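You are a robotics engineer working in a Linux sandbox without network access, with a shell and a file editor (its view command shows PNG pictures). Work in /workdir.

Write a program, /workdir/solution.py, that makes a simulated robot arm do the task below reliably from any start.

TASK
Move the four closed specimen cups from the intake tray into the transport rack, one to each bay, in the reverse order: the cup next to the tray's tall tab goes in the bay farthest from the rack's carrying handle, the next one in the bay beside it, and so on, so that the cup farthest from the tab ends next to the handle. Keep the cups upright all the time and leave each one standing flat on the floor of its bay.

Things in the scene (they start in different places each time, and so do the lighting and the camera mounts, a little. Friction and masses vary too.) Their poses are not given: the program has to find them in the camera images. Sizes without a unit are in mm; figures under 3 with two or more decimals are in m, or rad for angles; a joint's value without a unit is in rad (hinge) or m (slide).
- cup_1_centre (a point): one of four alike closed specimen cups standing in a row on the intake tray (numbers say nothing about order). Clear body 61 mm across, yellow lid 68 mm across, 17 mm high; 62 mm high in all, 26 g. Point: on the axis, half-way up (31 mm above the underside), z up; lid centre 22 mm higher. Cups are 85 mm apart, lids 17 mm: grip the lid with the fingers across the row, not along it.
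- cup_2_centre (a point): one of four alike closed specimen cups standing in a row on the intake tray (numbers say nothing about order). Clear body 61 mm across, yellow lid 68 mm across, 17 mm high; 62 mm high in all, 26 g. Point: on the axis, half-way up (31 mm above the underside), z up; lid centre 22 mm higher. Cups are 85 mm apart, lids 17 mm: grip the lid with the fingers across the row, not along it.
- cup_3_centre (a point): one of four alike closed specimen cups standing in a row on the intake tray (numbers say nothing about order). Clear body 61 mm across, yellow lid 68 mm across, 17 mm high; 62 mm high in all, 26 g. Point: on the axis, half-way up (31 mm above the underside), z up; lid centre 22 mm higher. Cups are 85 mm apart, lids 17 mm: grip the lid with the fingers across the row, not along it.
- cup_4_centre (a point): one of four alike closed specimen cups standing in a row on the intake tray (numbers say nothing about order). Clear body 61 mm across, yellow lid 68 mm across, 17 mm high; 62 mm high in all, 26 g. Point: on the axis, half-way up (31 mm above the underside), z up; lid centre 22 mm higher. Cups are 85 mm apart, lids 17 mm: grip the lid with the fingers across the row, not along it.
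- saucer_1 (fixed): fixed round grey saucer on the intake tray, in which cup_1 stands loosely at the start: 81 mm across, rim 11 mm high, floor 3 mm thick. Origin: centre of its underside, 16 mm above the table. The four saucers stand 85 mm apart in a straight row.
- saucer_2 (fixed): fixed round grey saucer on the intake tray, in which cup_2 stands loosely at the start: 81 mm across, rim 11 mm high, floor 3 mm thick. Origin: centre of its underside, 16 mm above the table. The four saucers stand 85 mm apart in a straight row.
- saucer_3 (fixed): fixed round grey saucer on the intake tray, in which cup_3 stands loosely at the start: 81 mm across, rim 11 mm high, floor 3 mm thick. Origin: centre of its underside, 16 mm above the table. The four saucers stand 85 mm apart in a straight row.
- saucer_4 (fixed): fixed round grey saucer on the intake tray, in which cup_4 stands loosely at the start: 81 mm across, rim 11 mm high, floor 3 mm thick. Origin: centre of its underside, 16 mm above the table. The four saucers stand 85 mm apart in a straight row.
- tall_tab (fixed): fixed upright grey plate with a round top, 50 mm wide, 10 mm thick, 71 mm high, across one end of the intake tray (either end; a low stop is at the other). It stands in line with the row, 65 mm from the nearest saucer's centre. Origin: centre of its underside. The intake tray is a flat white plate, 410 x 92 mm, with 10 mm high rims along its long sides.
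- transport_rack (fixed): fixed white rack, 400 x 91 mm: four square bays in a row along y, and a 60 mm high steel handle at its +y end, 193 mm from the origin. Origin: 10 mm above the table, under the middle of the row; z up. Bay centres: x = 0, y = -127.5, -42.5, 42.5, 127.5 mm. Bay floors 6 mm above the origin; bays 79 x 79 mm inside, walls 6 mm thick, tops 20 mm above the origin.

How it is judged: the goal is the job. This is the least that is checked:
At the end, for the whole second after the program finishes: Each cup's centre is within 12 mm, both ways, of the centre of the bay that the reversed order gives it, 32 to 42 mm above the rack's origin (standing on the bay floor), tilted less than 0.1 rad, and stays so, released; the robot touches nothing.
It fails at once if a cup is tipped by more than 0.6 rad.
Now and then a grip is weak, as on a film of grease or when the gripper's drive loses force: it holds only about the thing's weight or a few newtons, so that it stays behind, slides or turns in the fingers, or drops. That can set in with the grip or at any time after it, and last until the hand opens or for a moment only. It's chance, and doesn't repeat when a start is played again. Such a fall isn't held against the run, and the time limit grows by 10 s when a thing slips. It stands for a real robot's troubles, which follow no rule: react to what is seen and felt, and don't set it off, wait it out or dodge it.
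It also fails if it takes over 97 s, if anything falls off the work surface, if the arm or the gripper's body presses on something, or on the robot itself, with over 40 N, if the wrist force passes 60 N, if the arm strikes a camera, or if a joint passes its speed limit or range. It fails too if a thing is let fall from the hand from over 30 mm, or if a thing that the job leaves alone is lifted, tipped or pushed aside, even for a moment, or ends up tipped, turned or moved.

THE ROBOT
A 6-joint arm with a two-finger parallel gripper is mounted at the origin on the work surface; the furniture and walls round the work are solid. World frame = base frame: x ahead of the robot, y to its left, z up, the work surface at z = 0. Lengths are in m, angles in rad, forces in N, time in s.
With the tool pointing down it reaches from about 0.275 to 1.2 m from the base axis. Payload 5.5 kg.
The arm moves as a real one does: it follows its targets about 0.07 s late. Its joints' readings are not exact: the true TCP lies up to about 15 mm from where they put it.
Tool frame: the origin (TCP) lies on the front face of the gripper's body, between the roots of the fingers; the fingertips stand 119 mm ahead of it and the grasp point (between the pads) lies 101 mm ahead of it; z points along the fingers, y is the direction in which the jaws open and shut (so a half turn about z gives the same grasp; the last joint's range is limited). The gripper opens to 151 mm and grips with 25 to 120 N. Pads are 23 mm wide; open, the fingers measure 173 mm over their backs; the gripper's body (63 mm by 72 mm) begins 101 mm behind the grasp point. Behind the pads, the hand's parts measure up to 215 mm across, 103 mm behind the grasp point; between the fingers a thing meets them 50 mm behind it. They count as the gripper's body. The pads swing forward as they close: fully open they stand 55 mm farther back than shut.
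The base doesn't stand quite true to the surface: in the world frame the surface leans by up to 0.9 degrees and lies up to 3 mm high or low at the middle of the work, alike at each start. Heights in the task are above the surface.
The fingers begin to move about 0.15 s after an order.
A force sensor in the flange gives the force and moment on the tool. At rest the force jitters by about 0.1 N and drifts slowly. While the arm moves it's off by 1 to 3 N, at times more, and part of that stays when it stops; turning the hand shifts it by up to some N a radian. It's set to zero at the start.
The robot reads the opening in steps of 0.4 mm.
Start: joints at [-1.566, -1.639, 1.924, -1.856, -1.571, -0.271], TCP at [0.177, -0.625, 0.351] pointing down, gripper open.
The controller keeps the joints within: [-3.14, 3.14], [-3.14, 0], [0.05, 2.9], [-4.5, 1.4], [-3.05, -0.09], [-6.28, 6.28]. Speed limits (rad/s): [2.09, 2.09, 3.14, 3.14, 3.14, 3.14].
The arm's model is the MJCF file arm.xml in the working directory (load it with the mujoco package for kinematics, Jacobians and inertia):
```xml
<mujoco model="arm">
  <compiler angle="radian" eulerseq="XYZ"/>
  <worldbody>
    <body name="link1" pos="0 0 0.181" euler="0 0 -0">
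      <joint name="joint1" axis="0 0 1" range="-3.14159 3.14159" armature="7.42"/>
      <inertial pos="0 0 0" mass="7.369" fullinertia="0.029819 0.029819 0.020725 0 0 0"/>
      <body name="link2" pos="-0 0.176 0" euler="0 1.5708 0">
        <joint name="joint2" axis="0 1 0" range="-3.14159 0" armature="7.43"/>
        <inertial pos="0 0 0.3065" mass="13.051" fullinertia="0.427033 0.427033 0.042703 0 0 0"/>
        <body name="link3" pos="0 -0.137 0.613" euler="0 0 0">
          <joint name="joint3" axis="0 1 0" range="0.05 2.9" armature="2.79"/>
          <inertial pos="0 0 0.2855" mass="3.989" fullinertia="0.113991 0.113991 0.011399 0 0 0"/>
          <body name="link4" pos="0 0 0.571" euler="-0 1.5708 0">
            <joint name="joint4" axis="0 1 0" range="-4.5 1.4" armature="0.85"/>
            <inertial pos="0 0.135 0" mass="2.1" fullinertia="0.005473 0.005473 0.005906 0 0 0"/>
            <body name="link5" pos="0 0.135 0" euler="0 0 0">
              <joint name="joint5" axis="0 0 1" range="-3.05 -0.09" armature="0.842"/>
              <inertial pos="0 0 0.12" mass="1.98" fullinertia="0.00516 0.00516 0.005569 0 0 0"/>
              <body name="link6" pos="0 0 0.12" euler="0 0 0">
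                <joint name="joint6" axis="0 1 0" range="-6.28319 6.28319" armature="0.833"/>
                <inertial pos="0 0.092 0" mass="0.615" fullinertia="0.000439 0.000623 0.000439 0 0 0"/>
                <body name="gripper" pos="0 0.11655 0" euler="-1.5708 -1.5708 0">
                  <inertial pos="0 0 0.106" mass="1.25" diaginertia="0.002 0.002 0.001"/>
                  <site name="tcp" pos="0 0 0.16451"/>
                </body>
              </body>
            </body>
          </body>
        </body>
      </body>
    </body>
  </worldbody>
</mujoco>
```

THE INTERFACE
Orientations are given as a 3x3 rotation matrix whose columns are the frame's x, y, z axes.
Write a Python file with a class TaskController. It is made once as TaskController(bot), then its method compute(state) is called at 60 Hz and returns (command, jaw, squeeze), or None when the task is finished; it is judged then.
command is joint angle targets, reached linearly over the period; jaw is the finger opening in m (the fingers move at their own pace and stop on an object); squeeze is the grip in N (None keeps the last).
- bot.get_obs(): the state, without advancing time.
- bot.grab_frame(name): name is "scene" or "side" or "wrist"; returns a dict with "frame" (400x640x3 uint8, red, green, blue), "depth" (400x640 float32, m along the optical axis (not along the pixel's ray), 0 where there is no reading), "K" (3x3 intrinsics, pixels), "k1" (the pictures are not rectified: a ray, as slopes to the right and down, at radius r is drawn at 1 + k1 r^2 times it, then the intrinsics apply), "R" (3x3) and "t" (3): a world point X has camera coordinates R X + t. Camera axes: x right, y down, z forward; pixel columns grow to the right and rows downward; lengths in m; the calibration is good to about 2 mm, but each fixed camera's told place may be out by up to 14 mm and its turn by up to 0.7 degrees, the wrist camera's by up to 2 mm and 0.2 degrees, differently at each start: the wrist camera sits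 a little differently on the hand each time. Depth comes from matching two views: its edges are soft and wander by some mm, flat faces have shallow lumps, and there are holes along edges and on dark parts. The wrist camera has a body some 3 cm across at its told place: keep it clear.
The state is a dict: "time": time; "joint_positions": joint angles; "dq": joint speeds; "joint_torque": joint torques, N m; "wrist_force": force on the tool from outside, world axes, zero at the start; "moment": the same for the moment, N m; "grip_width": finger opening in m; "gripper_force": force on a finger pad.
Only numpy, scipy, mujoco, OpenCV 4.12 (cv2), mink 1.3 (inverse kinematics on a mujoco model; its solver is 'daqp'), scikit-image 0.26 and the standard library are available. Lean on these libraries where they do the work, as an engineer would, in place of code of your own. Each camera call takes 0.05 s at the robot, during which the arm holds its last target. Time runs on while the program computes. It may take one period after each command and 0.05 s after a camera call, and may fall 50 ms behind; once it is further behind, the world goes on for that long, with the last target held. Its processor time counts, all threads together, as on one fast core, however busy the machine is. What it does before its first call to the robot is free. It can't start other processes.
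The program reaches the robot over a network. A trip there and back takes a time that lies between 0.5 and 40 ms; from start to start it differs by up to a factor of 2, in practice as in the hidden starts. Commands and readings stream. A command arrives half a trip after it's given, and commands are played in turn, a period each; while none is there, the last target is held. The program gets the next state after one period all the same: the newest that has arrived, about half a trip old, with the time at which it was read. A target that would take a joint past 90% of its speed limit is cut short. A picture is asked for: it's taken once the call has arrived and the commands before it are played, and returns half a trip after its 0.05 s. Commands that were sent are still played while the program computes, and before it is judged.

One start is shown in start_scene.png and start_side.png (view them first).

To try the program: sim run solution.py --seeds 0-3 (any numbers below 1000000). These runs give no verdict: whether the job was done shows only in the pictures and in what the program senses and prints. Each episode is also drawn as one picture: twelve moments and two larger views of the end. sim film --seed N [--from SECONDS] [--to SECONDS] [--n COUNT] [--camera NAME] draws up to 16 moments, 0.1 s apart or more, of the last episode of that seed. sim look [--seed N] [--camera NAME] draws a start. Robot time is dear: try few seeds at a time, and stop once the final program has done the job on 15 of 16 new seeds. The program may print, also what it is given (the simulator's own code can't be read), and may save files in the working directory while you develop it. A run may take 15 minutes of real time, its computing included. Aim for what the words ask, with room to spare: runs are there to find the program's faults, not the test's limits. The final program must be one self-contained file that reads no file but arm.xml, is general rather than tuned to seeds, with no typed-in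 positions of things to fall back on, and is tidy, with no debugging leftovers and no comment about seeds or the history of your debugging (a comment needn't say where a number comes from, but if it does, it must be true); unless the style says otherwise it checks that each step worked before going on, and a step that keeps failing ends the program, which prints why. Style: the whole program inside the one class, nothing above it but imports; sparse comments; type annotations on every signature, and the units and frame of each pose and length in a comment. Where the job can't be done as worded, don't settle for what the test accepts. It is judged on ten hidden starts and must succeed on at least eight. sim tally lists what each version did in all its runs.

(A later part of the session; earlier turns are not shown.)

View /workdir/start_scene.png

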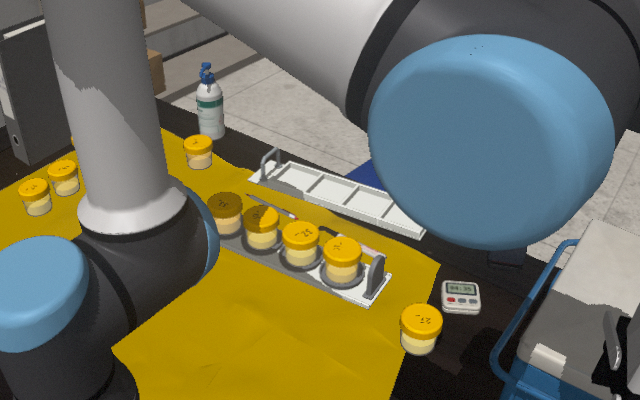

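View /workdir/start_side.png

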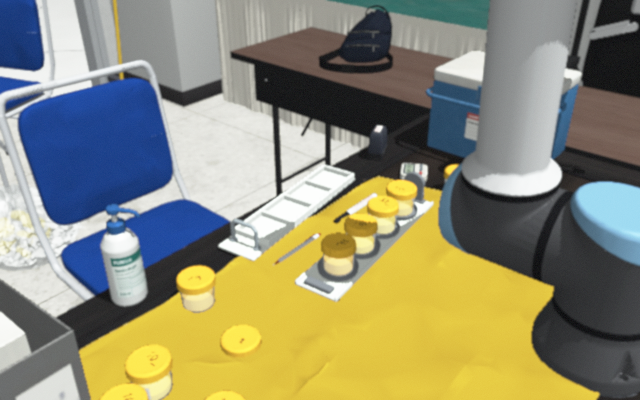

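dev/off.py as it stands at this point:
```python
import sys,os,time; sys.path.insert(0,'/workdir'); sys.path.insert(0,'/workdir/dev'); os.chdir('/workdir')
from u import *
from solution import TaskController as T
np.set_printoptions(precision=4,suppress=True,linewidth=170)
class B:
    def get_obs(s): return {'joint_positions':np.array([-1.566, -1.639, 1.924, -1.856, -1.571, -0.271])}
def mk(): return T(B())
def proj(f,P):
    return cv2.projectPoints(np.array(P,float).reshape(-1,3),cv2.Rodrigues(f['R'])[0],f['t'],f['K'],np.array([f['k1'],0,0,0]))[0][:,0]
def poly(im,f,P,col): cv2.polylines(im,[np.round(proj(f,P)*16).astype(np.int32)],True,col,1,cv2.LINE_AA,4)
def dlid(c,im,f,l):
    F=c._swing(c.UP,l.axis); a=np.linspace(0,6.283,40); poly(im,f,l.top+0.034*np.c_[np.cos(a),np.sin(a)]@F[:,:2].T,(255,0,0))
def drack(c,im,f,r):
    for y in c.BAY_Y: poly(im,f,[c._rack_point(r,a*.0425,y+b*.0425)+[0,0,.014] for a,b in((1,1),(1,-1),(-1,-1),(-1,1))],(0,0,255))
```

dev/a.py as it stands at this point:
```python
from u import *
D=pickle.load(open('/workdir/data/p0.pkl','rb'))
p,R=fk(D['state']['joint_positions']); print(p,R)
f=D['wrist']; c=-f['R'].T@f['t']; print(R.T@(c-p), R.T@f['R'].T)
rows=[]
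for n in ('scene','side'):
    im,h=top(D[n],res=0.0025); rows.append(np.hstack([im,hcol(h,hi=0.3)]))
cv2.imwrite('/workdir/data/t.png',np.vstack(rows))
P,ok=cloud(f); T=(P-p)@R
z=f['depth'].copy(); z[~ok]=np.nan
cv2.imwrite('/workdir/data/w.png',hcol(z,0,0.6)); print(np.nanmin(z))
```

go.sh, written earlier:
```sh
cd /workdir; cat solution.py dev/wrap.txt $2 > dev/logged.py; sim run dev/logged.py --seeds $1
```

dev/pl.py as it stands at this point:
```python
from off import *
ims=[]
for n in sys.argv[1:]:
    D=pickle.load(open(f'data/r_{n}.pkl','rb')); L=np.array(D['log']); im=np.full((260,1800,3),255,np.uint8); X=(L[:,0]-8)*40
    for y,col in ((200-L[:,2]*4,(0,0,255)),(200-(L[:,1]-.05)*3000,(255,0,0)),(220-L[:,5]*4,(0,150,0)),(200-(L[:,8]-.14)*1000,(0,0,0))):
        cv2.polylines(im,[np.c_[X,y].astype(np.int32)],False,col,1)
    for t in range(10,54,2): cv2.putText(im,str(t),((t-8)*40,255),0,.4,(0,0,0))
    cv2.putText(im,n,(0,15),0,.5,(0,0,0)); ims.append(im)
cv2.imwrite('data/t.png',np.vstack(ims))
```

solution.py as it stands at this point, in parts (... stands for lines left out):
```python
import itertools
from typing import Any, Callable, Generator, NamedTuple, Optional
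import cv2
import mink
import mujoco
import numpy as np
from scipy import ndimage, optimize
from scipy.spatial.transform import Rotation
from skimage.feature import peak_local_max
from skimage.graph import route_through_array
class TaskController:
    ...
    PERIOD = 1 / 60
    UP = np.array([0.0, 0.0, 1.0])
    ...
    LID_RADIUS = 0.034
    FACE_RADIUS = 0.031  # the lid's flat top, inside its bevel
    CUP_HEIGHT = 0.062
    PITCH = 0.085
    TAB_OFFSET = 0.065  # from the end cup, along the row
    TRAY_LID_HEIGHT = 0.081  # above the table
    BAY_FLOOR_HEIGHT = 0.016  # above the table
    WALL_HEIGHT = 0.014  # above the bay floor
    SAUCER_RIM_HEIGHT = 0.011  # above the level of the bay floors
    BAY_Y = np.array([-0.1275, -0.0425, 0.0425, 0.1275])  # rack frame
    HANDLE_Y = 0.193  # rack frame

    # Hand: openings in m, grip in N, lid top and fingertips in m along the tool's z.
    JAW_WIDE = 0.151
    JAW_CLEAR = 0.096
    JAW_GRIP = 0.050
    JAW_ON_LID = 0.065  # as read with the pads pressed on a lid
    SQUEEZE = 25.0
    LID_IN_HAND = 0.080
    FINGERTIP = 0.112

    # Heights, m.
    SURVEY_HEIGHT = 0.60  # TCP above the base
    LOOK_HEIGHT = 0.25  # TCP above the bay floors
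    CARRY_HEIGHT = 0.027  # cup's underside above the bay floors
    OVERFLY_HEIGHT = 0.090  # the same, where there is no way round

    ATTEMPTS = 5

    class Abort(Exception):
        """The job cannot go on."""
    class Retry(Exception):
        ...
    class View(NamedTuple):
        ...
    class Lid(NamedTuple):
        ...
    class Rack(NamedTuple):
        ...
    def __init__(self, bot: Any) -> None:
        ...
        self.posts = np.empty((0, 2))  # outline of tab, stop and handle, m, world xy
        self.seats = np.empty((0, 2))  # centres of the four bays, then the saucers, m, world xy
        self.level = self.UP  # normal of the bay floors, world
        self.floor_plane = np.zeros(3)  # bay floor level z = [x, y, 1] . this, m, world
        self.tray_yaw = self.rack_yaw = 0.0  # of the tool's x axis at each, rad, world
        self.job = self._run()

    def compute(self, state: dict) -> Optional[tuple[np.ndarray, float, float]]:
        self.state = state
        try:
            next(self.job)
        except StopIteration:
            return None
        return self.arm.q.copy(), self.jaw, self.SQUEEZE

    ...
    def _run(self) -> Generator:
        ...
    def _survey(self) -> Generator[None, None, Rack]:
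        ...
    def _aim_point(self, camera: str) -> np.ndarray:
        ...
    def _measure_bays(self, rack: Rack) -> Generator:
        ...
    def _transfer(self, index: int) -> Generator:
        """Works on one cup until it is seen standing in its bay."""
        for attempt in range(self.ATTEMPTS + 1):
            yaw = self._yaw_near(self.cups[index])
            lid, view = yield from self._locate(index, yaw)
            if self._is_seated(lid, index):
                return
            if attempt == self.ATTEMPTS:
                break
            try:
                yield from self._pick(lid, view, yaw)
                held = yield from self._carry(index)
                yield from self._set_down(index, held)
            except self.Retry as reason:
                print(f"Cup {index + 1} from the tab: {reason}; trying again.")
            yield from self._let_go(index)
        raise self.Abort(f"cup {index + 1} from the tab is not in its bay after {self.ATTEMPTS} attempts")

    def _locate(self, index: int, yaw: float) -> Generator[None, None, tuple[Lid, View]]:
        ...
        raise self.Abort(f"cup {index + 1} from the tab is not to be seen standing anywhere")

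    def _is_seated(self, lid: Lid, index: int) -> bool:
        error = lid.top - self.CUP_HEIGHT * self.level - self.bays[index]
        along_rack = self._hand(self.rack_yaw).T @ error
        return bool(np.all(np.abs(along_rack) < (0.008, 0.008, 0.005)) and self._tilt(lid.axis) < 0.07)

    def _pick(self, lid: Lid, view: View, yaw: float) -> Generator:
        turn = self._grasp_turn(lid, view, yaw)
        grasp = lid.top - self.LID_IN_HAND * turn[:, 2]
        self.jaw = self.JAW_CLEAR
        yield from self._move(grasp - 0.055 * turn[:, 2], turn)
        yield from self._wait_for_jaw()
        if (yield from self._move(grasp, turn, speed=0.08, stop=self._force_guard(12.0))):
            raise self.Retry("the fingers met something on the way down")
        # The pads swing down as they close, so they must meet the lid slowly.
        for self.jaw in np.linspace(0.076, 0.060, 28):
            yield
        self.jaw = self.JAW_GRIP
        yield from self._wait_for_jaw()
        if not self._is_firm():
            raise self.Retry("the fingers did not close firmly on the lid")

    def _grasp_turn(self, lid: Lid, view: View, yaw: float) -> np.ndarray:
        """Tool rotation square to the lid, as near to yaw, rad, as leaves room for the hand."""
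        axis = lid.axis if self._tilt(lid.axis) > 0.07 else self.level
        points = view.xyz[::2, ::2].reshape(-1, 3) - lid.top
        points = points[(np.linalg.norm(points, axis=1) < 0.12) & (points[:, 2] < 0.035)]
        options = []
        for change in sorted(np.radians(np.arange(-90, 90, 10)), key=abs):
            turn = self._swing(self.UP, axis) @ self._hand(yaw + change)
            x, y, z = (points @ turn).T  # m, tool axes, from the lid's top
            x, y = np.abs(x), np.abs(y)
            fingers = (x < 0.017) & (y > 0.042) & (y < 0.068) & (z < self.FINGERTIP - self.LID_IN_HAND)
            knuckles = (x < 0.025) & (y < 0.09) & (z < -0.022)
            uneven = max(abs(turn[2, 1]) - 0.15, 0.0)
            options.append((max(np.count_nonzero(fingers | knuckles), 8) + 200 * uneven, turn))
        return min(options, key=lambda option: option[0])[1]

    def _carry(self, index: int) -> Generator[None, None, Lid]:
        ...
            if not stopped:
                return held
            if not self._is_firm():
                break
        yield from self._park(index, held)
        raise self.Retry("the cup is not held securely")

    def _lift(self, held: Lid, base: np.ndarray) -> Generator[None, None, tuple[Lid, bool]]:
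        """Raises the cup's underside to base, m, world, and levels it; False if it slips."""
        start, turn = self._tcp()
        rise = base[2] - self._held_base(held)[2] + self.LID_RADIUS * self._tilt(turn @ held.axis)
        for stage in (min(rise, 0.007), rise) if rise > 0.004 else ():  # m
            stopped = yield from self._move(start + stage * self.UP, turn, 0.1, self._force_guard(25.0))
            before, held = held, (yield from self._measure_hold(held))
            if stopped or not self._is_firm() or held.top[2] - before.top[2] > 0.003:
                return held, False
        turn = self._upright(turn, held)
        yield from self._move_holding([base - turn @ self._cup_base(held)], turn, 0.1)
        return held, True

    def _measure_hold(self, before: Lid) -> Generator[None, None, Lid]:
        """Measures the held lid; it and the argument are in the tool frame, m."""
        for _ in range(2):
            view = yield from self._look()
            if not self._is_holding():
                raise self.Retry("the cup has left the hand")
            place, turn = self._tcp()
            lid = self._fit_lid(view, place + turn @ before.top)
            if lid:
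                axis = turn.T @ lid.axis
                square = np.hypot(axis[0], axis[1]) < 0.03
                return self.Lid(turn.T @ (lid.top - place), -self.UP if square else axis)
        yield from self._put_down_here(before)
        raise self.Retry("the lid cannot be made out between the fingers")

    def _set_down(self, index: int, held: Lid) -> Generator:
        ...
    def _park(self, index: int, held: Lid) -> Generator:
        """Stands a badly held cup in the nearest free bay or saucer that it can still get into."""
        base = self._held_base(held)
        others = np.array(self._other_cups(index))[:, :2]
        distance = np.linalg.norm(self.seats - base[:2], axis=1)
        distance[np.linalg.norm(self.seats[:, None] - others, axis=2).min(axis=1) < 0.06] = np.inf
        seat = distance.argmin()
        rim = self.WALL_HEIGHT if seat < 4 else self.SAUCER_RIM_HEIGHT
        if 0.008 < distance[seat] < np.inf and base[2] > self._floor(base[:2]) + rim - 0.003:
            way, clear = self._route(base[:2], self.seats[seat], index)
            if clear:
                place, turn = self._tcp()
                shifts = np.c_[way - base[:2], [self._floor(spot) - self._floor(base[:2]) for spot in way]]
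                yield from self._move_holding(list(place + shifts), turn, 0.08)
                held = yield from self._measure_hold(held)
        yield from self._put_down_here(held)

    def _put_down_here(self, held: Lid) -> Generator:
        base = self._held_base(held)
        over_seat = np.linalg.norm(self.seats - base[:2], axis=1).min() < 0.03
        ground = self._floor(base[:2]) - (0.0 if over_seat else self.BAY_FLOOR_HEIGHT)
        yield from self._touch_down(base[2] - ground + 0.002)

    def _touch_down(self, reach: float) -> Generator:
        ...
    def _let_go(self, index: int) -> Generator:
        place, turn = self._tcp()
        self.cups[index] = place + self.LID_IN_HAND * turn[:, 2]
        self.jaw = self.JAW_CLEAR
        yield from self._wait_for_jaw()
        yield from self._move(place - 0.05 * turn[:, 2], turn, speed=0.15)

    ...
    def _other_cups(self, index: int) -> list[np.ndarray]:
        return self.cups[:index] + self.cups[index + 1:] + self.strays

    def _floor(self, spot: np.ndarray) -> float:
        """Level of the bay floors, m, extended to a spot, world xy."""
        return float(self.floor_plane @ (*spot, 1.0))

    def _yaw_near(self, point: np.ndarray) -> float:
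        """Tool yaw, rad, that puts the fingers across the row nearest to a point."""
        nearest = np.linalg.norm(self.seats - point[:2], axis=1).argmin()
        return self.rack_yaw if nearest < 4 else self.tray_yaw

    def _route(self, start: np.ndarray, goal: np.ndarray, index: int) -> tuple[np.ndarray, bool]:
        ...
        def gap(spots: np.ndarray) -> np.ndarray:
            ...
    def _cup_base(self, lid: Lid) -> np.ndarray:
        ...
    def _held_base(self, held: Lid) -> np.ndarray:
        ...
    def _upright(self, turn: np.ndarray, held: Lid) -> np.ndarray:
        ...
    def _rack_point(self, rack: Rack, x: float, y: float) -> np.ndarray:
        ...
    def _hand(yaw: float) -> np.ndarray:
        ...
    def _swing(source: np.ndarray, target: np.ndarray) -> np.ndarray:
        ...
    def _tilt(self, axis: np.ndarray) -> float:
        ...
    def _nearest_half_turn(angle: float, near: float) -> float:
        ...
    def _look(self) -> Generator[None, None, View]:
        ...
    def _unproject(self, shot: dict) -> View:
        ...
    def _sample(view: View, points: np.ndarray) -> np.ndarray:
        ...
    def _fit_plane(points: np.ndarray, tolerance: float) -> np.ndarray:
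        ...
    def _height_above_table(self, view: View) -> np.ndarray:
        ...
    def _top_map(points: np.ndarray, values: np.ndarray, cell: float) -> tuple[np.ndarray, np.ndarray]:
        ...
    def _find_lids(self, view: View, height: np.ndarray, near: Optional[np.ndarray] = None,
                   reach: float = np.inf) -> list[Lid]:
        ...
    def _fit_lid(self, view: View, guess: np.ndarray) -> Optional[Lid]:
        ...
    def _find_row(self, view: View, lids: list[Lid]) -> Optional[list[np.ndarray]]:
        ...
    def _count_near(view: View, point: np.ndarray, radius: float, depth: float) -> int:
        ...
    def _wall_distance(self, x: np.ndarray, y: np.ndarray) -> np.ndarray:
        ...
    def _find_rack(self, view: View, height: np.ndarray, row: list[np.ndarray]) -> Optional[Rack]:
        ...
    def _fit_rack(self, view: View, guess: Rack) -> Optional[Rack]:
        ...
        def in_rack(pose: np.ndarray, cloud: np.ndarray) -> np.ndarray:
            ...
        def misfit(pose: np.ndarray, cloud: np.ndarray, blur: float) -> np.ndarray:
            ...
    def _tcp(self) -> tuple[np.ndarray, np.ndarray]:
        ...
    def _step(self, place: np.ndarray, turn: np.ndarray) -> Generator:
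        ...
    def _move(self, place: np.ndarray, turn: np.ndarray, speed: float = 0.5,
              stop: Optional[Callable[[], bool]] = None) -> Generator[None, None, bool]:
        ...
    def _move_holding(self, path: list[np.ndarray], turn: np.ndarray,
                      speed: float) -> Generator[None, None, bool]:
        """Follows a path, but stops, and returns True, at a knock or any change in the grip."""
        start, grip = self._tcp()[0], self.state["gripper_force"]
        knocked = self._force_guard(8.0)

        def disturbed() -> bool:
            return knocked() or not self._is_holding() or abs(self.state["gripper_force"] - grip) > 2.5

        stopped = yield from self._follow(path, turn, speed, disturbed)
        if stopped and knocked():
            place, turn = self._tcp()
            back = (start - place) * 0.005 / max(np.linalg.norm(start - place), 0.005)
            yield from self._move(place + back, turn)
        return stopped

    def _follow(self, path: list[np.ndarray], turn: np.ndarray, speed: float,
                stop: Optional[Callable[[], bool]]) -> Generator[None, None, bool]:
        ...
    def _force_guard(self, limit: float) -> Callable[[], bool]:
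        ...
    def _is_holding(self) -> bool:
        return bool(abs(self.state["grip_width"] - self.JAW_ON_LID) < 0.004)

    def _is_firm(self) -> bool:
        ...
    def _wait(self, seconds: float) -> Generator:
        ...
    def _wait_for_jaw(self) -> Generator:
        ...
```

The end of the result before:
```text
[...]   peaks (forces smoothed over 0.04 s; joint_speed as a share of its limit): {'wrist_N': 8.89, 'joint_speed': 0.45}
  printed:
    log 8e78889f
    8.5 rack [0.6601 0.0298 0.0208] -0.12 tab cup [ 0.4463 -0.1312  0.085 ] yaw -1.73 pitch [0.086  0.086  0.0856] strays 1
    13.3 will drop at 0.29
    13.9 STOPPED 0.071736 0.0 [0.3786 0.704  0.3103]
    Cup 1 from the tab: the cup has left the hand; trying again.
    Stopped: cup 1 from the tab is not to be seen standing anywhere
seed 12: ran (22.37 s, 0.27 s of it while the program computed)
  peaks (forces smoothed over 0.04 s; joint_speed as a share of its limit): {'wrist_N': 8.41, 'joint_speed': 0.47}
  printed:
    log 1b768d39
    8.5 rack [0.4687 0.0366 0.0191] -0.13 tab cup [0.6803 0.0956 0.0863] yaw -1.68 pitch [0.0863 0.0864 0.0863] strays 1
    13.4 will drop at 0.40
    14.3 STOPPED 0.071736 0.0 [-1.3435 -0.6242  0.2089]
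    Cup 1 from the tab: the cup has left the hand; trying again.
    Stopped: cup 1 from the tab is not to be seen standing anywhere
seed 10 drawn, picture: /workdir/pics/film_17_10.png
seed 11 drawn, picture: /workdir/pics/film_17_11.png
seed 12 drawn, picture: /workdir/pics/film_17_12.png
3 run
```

```bash
cd /workdir/dev; cat > sh2.py <<'E'
from off import *
ims=[]
for a in sys.argv[1:]:
    n,t=a.split(':'); D=pickle.load(open(f'data/r_{n}.pkl','rb')); c=mk()
    for f in [f for f in D['shots'] if f['time']>float(t)][:3]:
        im=f['frame'][...,::-1].copy(); v=c._unproject(f)
        for l in c._find_lids(v,v.xyz[...,2]): dlid(c,im,f,l)
        cv2.putText(im,'%.1f'%f['time'],(5,20),0,.7,(0,0,255),2); ims.append(im)
cv2.imwrite('data/t.png',np.vstack([np.hstack(ims[i:i+3]) for i in range(0,len(ims),3)]))
E
python sh2.py 392aab79:14 8e78889f:13.8 1b768d39:14; cd ..; sim film --seed 11 --from 13.5 --to 15 --n 16 --camera side
```

View /workdir/data/t.png

```text
picture: /workdir/pics/part_0_11.png
```

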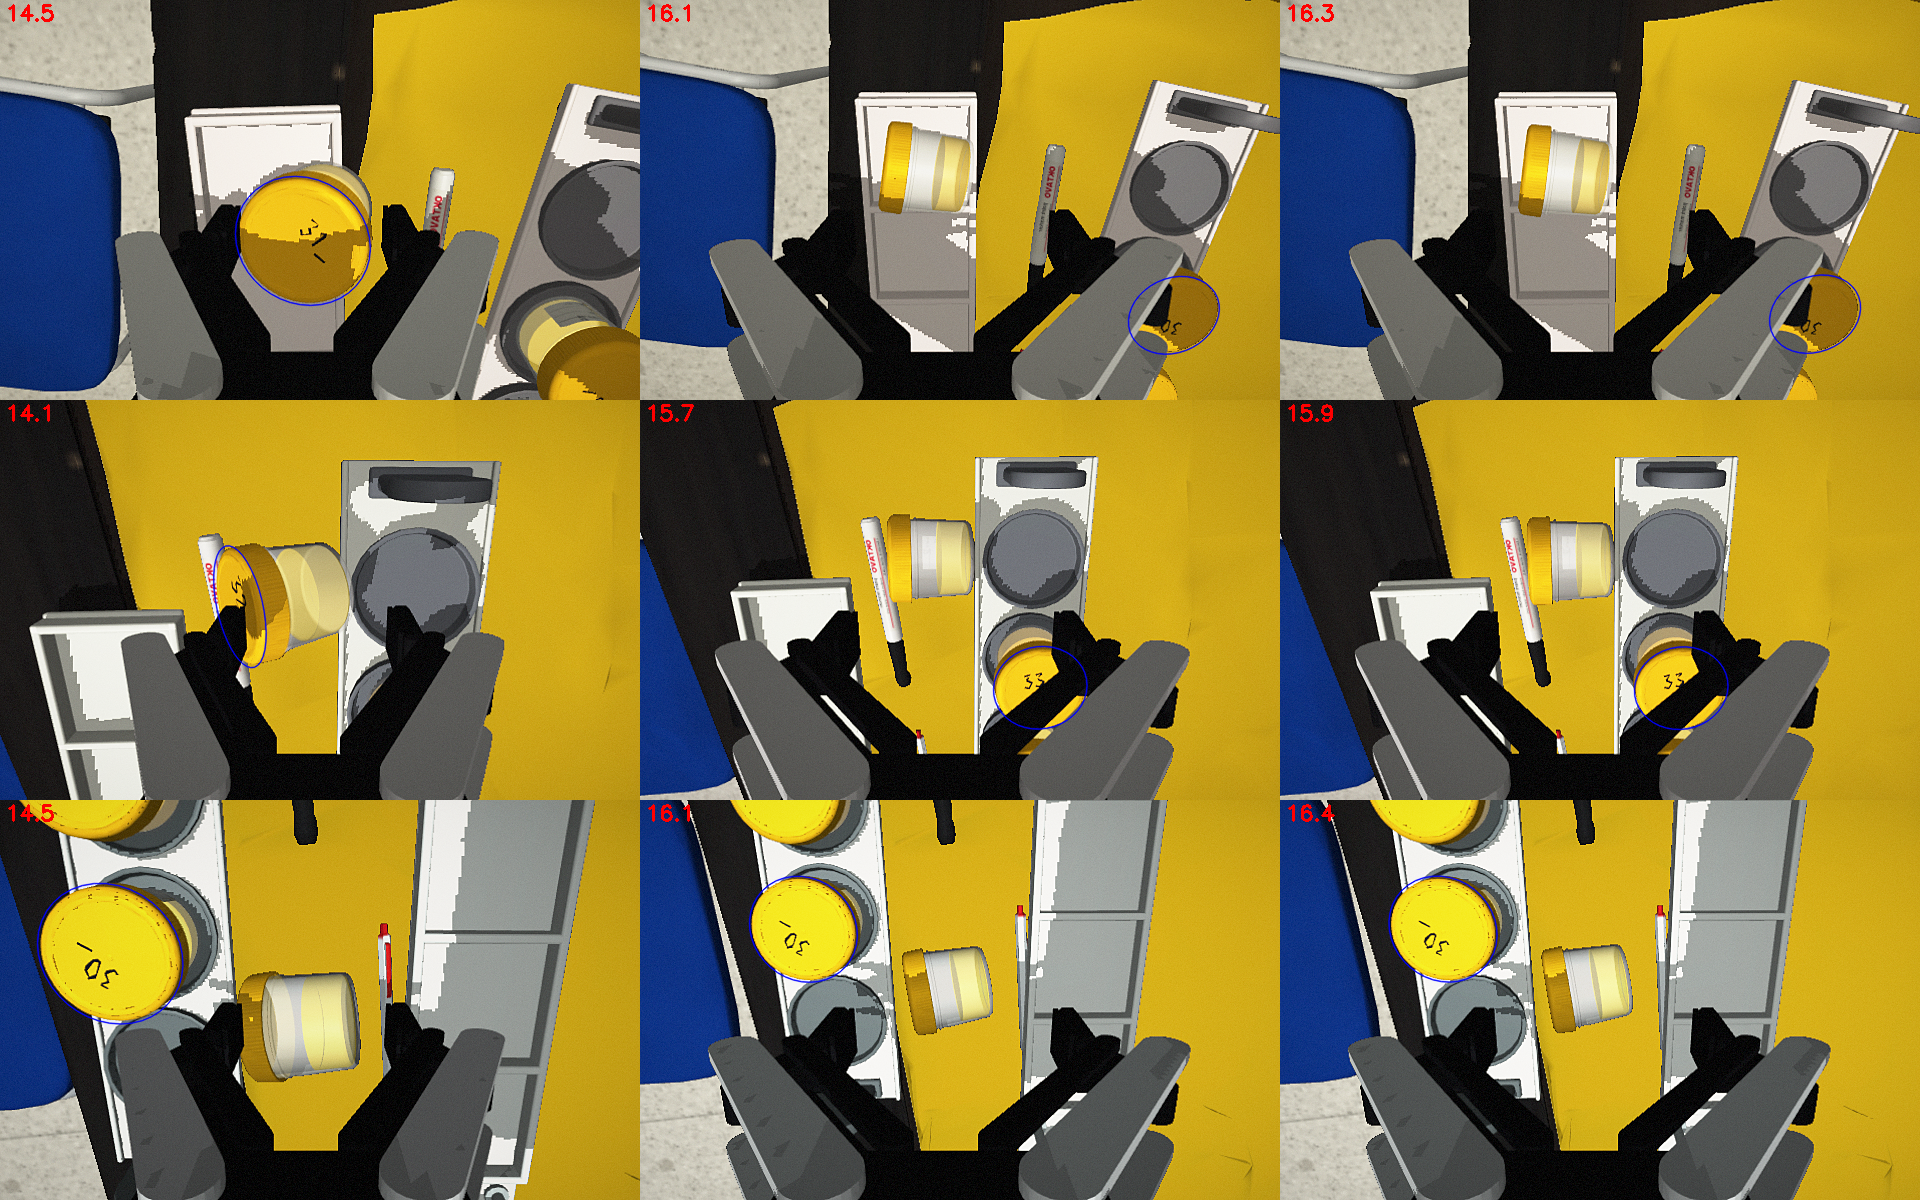

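```bash
cd /workdir; cat dev/edh.py > dev/ed4.py; cat >> dev/ed4.py <<'E'
rep("    LID_IN_HAND = 0.080\n","    LID_IN_HAND = 0.071  # deep, so that the pads still guide a cup that slides\n    LID_IN_HAND_SHALLOW = 0.088  # where the fingers have no room lower down\n")
rep("CARRY_HEIGHT = 0.027","CARRY_HEIGHT = 0.022")
rep("    JAW_GRIP = 0.050\n    JAW_ON_LID = 0.065  # as read with the pads pressed on a lid\n","    JAW_EASED = 0.072\n    JAW_GRIP = 0.050\n    JAW_ON_LID = (0.060, 0.071)  # readings with a lid between the pads\n")
rep('return bool(abs(self.state["grip_width"] - self.JAW_ON_LID) < 0.004)','return bool(self.JAW_ON_LID[0] < self.state["grip_width"] < self.JAW_ON_LID[1])')
rep("""                yield from self._pick(lid, view, yaw)
                held = yield from self._carry(index)
""","""                held = yield from self._pick(lid, view, yaw)
                held = yield from self._carry(index, held)
""")
between("    def _pick(","    def _lift(",'''    def _pick(self, lid: Lid, view: View, yaw: float) -> Generator[None, None, Lid]:
        """Grips a lid, given in the world frame; returns it in the tool frame."""
        turn, depth = self._choose_grasp(lid, view, yaw)
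        grasp = lid.top - depth * turn[:, 2]
        self.jaw = self.JAW_CLEAR
        yield from self._move(grasp - 0.06 * turn[:, 2], turn)
        yield from self._wait_for_jaw()
        if (yield from self._move(grasp, turn, 0.1, self._force_guard(10.0))):
            raise self.Retry("the fingers met something on the way down")
        yield from self._close()
        if not self._is_firm():
            raise self.Retry("the fingers did not close firmly on the lid")
        return self.Lid(depth * self.UP, -self.UP)

    def _choose_grasp(self, lid: Lid, view: View, yaw: float) -> tuple[np.ndarray, float]:
        """Tool rotation square to the lid, near yaw, rad, and the lid's depth in the hand, m."""
        axis = lid.axis if self._tilt(lid.axis) > 0.07 else self.level
        points = view.xyz[::2, ::2].reshape(-1, 3) - lid.top
        points = points[(np.linalg.norm(points, axis=1) < 0.12) & (points[:, 2] < 0.035)]
        changes = sorted(np.radians(np.arange(-90, 90, 10)), key=abs)
        options = []
        for depth, change in itertools.product((self.LID_IN_HAND, self.LID_IN_HAND_SHALLOW), changes):
            turn = self._swing(self.UP, axis) @ self._hand(yaw + change)
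            x, y, z = (points @ turn + depth * self.UP).T  # m, tool frame
            x, y = np.abs(x), np.abs(y)
            fingers = (x < 0.017) & (y > 0.040) & (y < 0.068) & (z < self.FINGERTIP + 0.002)
            knuckles = (x < 0.025) & (y < 0.09) & (z < 0.06)
            uneven = max(abs(turn[2, 1]) - 0.15, 0.0)
            options.append((max(np.count_nonzero(fingers | knuckles), 8) + 200 * uneven, turn, depth))
        return min(options, key=lambda option: option[0])[1:]

    def _close(self) -> Generator:
        """Closes slowly, as the pads swing down and would press the cup onto its support."""
        for self.jaw in np.linspace(self.JAW_EASED, 0.060, 24):
            yield
        self.jaw = self.JAW_GRIP
        yield from self._wait_for_jaw()

    def _carry(self, index: int, held: Lid) -> Generator[None, None, Lid]:
        """Takes the cup low, round the others, to above its bay; lids are in the tool frame."""
        for _ in range(5):
            way, clear = self._route(self._held_base(held)[:2], self.bays[index][:2], index)
            lift = self.CARRY_HEIGHT if clear else self.OVERFLY_HEIGHT
            bases = np.c_[way, [self._floor(spot) + lift for spot in way]]
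            held, secure = yield from self._lift(held, bases[0])
            if secure:
                turn = self._upright(self._hand(self.rack_yaw), held)
                stopped = yield from self._move_holding(list(bases - turn @ self._cup_base(held)), turn, 0.18)
                held = yield from self._measure_hold(held)
                if not stopped:
                    return held
                secure = self._is_firm()
            if held.top[2] > self.FINGERTIP - 0.008 or not (secure or self._is_perched(held)):
                break
            if not secure:
                held = yield from self._regrip(held)
        yield from self._park(index, held)
        raise self.Retry("the cup is not held securely")

    def _is_perched(self, held: Lid) -> bool:
        """Whether the held cup has sunk to the rims or below, away from any bay or saucer."""
        base = self._held_base(held)
        return bool(self._seat_distances(base).min() > 0.009
                    and base[2] < self._floor(base[:2]) + self.WALL_HEIGHT + 0.002)

    def _regrip(self, held: Lid) -> Generator[None, None, Lid]:
        """Grips a perched cup afresh without giving it room to topple."""
        self.jaw = self.JAW_EASED
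        yield from self._wait_for_jaw()
        yield from self._close()
        return (yield from self._measure_hold(held))

''')
rep("distance = np.linalg.norm(self.seats - base[:2], axis=1)","distance = self._seat_distances(base)")
rep("over_seat = np.linalg.norm(self.seats - base[:2], axis=1).min() < 0.03","over_seat = self._seat_distances(base).min() < 0.03")
rep("""        nearest = np.linalg.norm(self.seats - point[:2], axis=1).argmin()
        return self.rack_yaw if nearest < 4 else self.tray_yaw
""","""        return self.rack_yaw if self._seat_distances(point).argmin() < 4 else self.tray_yaw
""")
rep("    def _yaw_near(",'''    def _seat_distances(self, point: np.ndarray) -> np.ndarray:
        """Distance, m, in world xy, from a point to each bay and saucer."""
        return np.linalg.norm(self.seats - point[:2], axis=1)

    def _yaw_near(''')
between("        def gap(","        corners =",'''        finger = 0.036 * self._tcp()[1][:2, 1]
        outline = ((np.zeros(2), self.LID_RADIUS), (finger, 0.016), (-finger, 0.016))  # offset, radius

        def gap(spots: np.ndarray) -> np.ndarray:
            return np.min([np.linalg.norm(spots[..., None, :] + offset - centres, axis=-1) - radii - radius
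                           for offset, radius in outline], axis=(0, -1))

''')
rep("""        start, grip = self._tcp()[0], self.state["gripper_force"]
""","""        start, grip, width = self._tcp()[0], self.state["gripper_force"], self.state["grip_width"]
""")
rep("""            return knocked() or not self._is_holding() or abs(self.state["gripper_force"] - grip) > 2.5
""","""            return (knocked() or abs(self.state["gripper_force"] - grip) > 2.0
                    or abs(self.state["grip_width"] - width) > 0.001)
""")
rep("""        place, turn = self._tcp()
        self.cups[index] = place + self.LID_IN_HAND * turn[:, 2]
""","""        place, turn = self._tcp()
        self.cups[index] = place + self.LID_IN_HAND * turn[:, 2]
""")
rep("place - 0.05 * turn[:, 2], turn, speed=0.15","place - 0.06 * turn[:, 2], turn, 0.2")
open('/workdir/solution.py','w').write(s)
E
python dev/ed4.py
python - <<'E'
s=open('/workdir/dev/wrap.txt').read()
s=s[:s.index("    def _grasp_turn")]+'''    def _choose_grasp(s,lid,v,yaw):
        t,dp=super()._choose_grasp(lid,v,yaw); d=np.arctan2(t[1,0],t[0,0])-yaw
        if abs(d)>0.05 or s._tilt(lid.axis)>0.06 or dp>0.075: s.say('GRASP',lid.top,'tilt %.2f dyaw %.2f'%(s._tilt(lid.axis),d),dp)
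        return t,dp
    def _regrip(s,h):
        b=s._held_base(h); s.say('REGRIP',b,'above floor %.1f'%((b[2]-s._floor(b[:2]))*1000)); return (yield from super()._regrip(h))
'''
s=s.replace("s.state['gripper_force']<20","s.state['gripper_force']<15")
open('/workdir/dev/wrap.txt','w').write(s)
s=open('/workdir/dev/drop.txt').read()
s=s[:s.index("    def compute")]+'''    weak=False
    def compute(s,st):
        if s.drop and np.linalg.norm(s._tcp()[0]-s.at)<0.035: s.weak=True; s.drop=False
        r=super().compute(st)
        if s.jaw>0.07: s.weak=False
        if r is not None and s.weak: r=(r[0],0.0672,r[2])
        return r
'''
open('/workdir/dev/drop.txt','w').write(s)
E
sh dev/go.sh 10-12 dev/drop.txt
```

```text
seed 10: stopped at 66.90 s: the program stopped with an error, or used up its computing time (66.9 s, 0.23 s of it while the program computed)
  peaks (forces smoothed over 0.04 s; joint_speed as a share of its limit): {'wrist_N': 12.44, 'joint_speed': 0.46}
  printed:
    Traceback (most recent call last):
      File "/workdir/dev/logged.py", line 785, in compute
        r=super().compute(st)
      File "/workdir/dev/logged.py", line 737, in compute
        if r is None: s.save()
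                      ~~~~~~^^
      File "/workdir/dev/logged.py", line 733, in save
        pickle.dump(dict(log=s.log,shots=s.shots,ev=s.ev,bays=s.bays),open(f'/workdir/data/r_{s.name}.pkl','wb'))
        ~~~~~~~~~~~^^^^^^^^^^^^^^^^^^^^^^^^^^^^^^^^^^^^^^^^^^^^^^^^^^^^^^^^^^^^^^^^^^^^^^^^^^^^^^^^^^^^^^^^^^^^^^
    OSError: [Errno 27] File too large
    log 33f73983
    8.2 rack [ 0.6669 -0.0371  0.0214] 0.09 tab cup [ 0.4679 -0.154   0.0847] yaw -1.68 pitch [0.0859 0.0859 0.0856] strays 1
    12.8 will drop at 0.59
    13.8 STOPPED 0.067032 0.08102298455924029 [ 1.0322 -0.1761  0.0172]
    13.9  HELD [  0.5  -0.6 110.1] [-0. -0. -1.] 0.067032 0.0
    13.9 PARK [ 0.6007 -0.1637  0.0055]
    14.2  touch 1.7 grip 0.0
    Cup 1 from the tab: the cup is not held securely; trying again.
    15.9 GRASP [ 0.5997 -0.1631  0.0678] tilt 0.00 dyaw -0.00 0.088
    22.3  touch 5.7 grip 27.5
    23.9 seated 0 [-0.  -0.4  0.1] tilt 0.011
    28.5 will drop at 0.46
    29.3 STOPPED 0.067032 0.0 [ 0.1711  0.2732 -0.8578]
    29.5  HELD [ -3.8  -2.9 109.2] [-0.0371 -0.0115 -0.9992] 0.067032 0.0
    29.5 PARK [ 0.577  -0.0869  0.0048]
    29.9  touch 2.7 grip 0.0
    Cup 2 from the tab: the cup is not held securely; trying again.
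    31.5 GRASP [ 0.5756 -0.0864  0.0666] tilt 0.00 dyaw 1.22 0.071
    39.3  touch 5.9 grip 27.4
    41.0 seated 1 [ 0.2 -0.4  0.3] tilt 0.007
    45.6 will drop at 0.61
    46.5 STOPPED 0.067032 0.199477750134065 [-0.6961  0.2404 -0.313 ]
    46.7  HELD [ 1.8  0.7 82. ] [ 0.0171  0.1599 -0.987 ] 0.067032 0.1
    46.7 REGRIP [0.6111 0.0058 0.0319] above floor 12.7
    48.0  HELD [ 1.8  2.3 83.3] [ 0.0188  0.2678 -0.9633] 0.065464 24.3
    48.4  HELD [ 1.8  2.  83.5] [ 0.0156  0.2644 -0.9643] 0.065464 26.3
    48.9  HELD [ 2.   2.2 83.6] [ 0.0172  0.2674 -0.9634] 0.065464 26.3
    50.4  HELD [ 2.   2.1 83.8] [ 0.0175  0.2654 -0.964 ] 0.065464 26.3
    51.3  HELD [ 2.   2.1 83.8] [ 0.0171  0.2632 -0.9646] 0.065464 26.3
    52.4  touch 6.9 grip 27.6
    54.1 seated 2 [0.7 0.6 0.3] tilt 0.002
    62.1  touch 5.8 grip 27.3
    63.9 seated 3 [ 0.7 -0.6  0.2] tilt 0.003
    64.8 seated 2 [0.8 0.4 0.2] tilt 0.003
    65.8 seated 1 [ 0.4 -0.3  0.2] tilt 0.005
    66.8 seated 0 [ 0.  -0.3  0.2] tilt 0.010
    Done: all four cups stand in their bays.
seed 11: ran (42.93 s, 0.28 s of it while the program computed)
  peaks (forces smoothed over 0.04 s; joint_speed as a share of its limit): {'wrist_N': 17.33, 'joint_speed': 0.45}
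  printed:
    log d9dd9325
    8.5 rack [0.6601 0.0298 0.0208] -0.12 tab cup [ 0.4463 -0.1312  0.085 ] yaw -1.73 pitch [0.086  0.0861 0.0857] strays 1
    13.1 will drop at 0.20
    13.4 STOPPED 0.067032 0.0004011798289837998 [-1.4834 -0.0068 -0.183 ]
    13.5  HELD [-1.2  0.9 90.4] [-0. -0. -1.] 0.067032 0.9
    13.5 PARK [ 0.4517 -0.1335  0.0234]
    14.3  touch 5.6 grip 0.5
    Cup 1 from the tab: the cup is not held securely; trying again.
    23.0  touch 6.1 grip 27.5
    24.8 seated 0 [0.8 0.1 0.3] tilt 0.004
    29.4 will drop at 0.57
    30.4 STOPPED 0.067032 0.0 [-0.0619  1.6117  0.1042]
    34.9  touch 30.8 grip 3.7
    Cup 2 from the tab: the lid cannot be made out between the fingers; trying again.
    Stopped: cup 2 from the tab is not to be seen standing anywhere
seed 12: stopped at 66.27 s: the program stopped with an error, or used up its computing time (66.27 s, 0.3 s of it while the program computed)
  peaks (forces smoothed over 0.04 s; joint_speed as a share of its limit): {'wrist_N': 16.94, 'joint_speed': 0.47}
  printed:
    Traceback (most recent call last):
      File "/workdir/dev/logged.py", line 785, in compute
        r=super().compute(st)
      File "/workdir/dev/logged.py", line 737, in compute
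        if r is None: s.save()
                      ~~~~~~^^
      File "/workdir/dev/logged.py", line 733, in save
        pickle.dump(dict(log=s.log,shots=s.shots,ev=s.ev,bays=s.bays),open(f'/workdir/data/r_{s.name}.pkl','wb'))
        ~~~~~~~~~~~^^^^^^^^^^^^^^^^^^^^^^^^^^^^^^^^^^^^^^^^^^^^^^^^^^^^^^^^^^^^^^^^^^^^^^^^^^^^^^^^^^^^^^^^^^^^^^
    OSError: [Errno 27] File too large
    log 5b6fa9a7
    8.5 rack [0.4687 0.0366 0.0191] -0.13 tab cup [0.6803 0.0956 0.0863] yaw -1.68 pitch [0.0864 0.0864 0.0863] strays 1
    13.3 will drop at 0.82
    15.0 STOPPED 0.067032 0.44326646224362776 [-0.4789 -1.1031 -1.0813]
    15.2  HELD [-1.2 -0.6 71.5] [-0.0687 -0.0005 -0.9976] 0.067032 0.4
    15.2 PARK [ 0.4926 -0.0558  0.0449]
    16.4  HELD [-1.2 -0.6 71.5] [-0.0555  0.0009 -0.9985] 0.067032 0.4
    19.6  touch 24.4 grip 0.4
    Cup 1 from the tab: the cup is not held securely; trying again.
    21.4 seated 0 [-3.  -0.3  0.2] tilt 0.011
    26.0 will drop at 0.10
    26.3 STOPPED 0.067032 0.0 [-0.2434  0.6662  0.3573]
    26.5  HELD [-0.2 -1.  91.6] [-0. -0. -1.] 0.067032 0.0
    26.5 PARK [0.6634 0.0163 0.0248]
    27.1  touch 4.3 grip 0.0
    Cup 2 from the tab: the cup is not held securely; trying again.
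    35.8  touch 6.1 grip 27.5
    37.6 seated 1 [ 0.3 -0.4  0.4] tilt 0.004
    42.2 will drop at 0.32
    43.0 STOPPED 0.067032 0.0 [-1.312   0.5663 -0.2708]
    43.1  HELD [ 6.9  2.5 89.7] [ 0.1419  0.2396 -0.9604] 0.067032 0.0
    43.1 REGRIP [ 0.6203 -0.0061  0.0294] above floor 6.9
    44.4  HELD [ 7.8  2.4 90.6] [ 0.1356  0.3294 -0.9344] 0.064288 25.0
    44.9  HELD [ 7.8  2.3 90.8] [ 0.1324  0.3271 -0.9357] 0.064288 26.1
    45.5  HELD [ 7.9  2.3 90.9] [ 0.1307  0.3272 -0.9359] 0.064288 26.1
    48.1  HELD [ 7.6  2.6 91. ] [ 0.1345  0.3268 -0.9355] 0.064288 26.1
    49.1  HELD [ 7.4  2.5 91. ] [ 0.1328  0.3261 -0.936 ] 0.064288 26.1
    50.2  touch 7.9 grip 26.1
    52.0 seated 2 [1.8 0.8 0.5] tilt 0.004
    61.5  touch 6.0 grip 27.4
    63.2 seated 3 [ 1.4 -0.3  0.3] tilt 0.002
    64.2 seated 2 [2.  1.  0.4] tilt 0.001
    65.2 seated 1 [ 0.3 -0.3  0.3] tilt 0.007
    66.2 seated 0 [-3.2 -0.3  0.3] tilt 0.011
    Done: all four cups stand in their bays.
seed 10 drawn, picture: /workdir/pics/film_20_10.png
seed 11 drawn, picture: /workdir/pics/film_20_11.png
seed 12 drawn, picture: /workdir/pics/film_20_12.png
3 run
```

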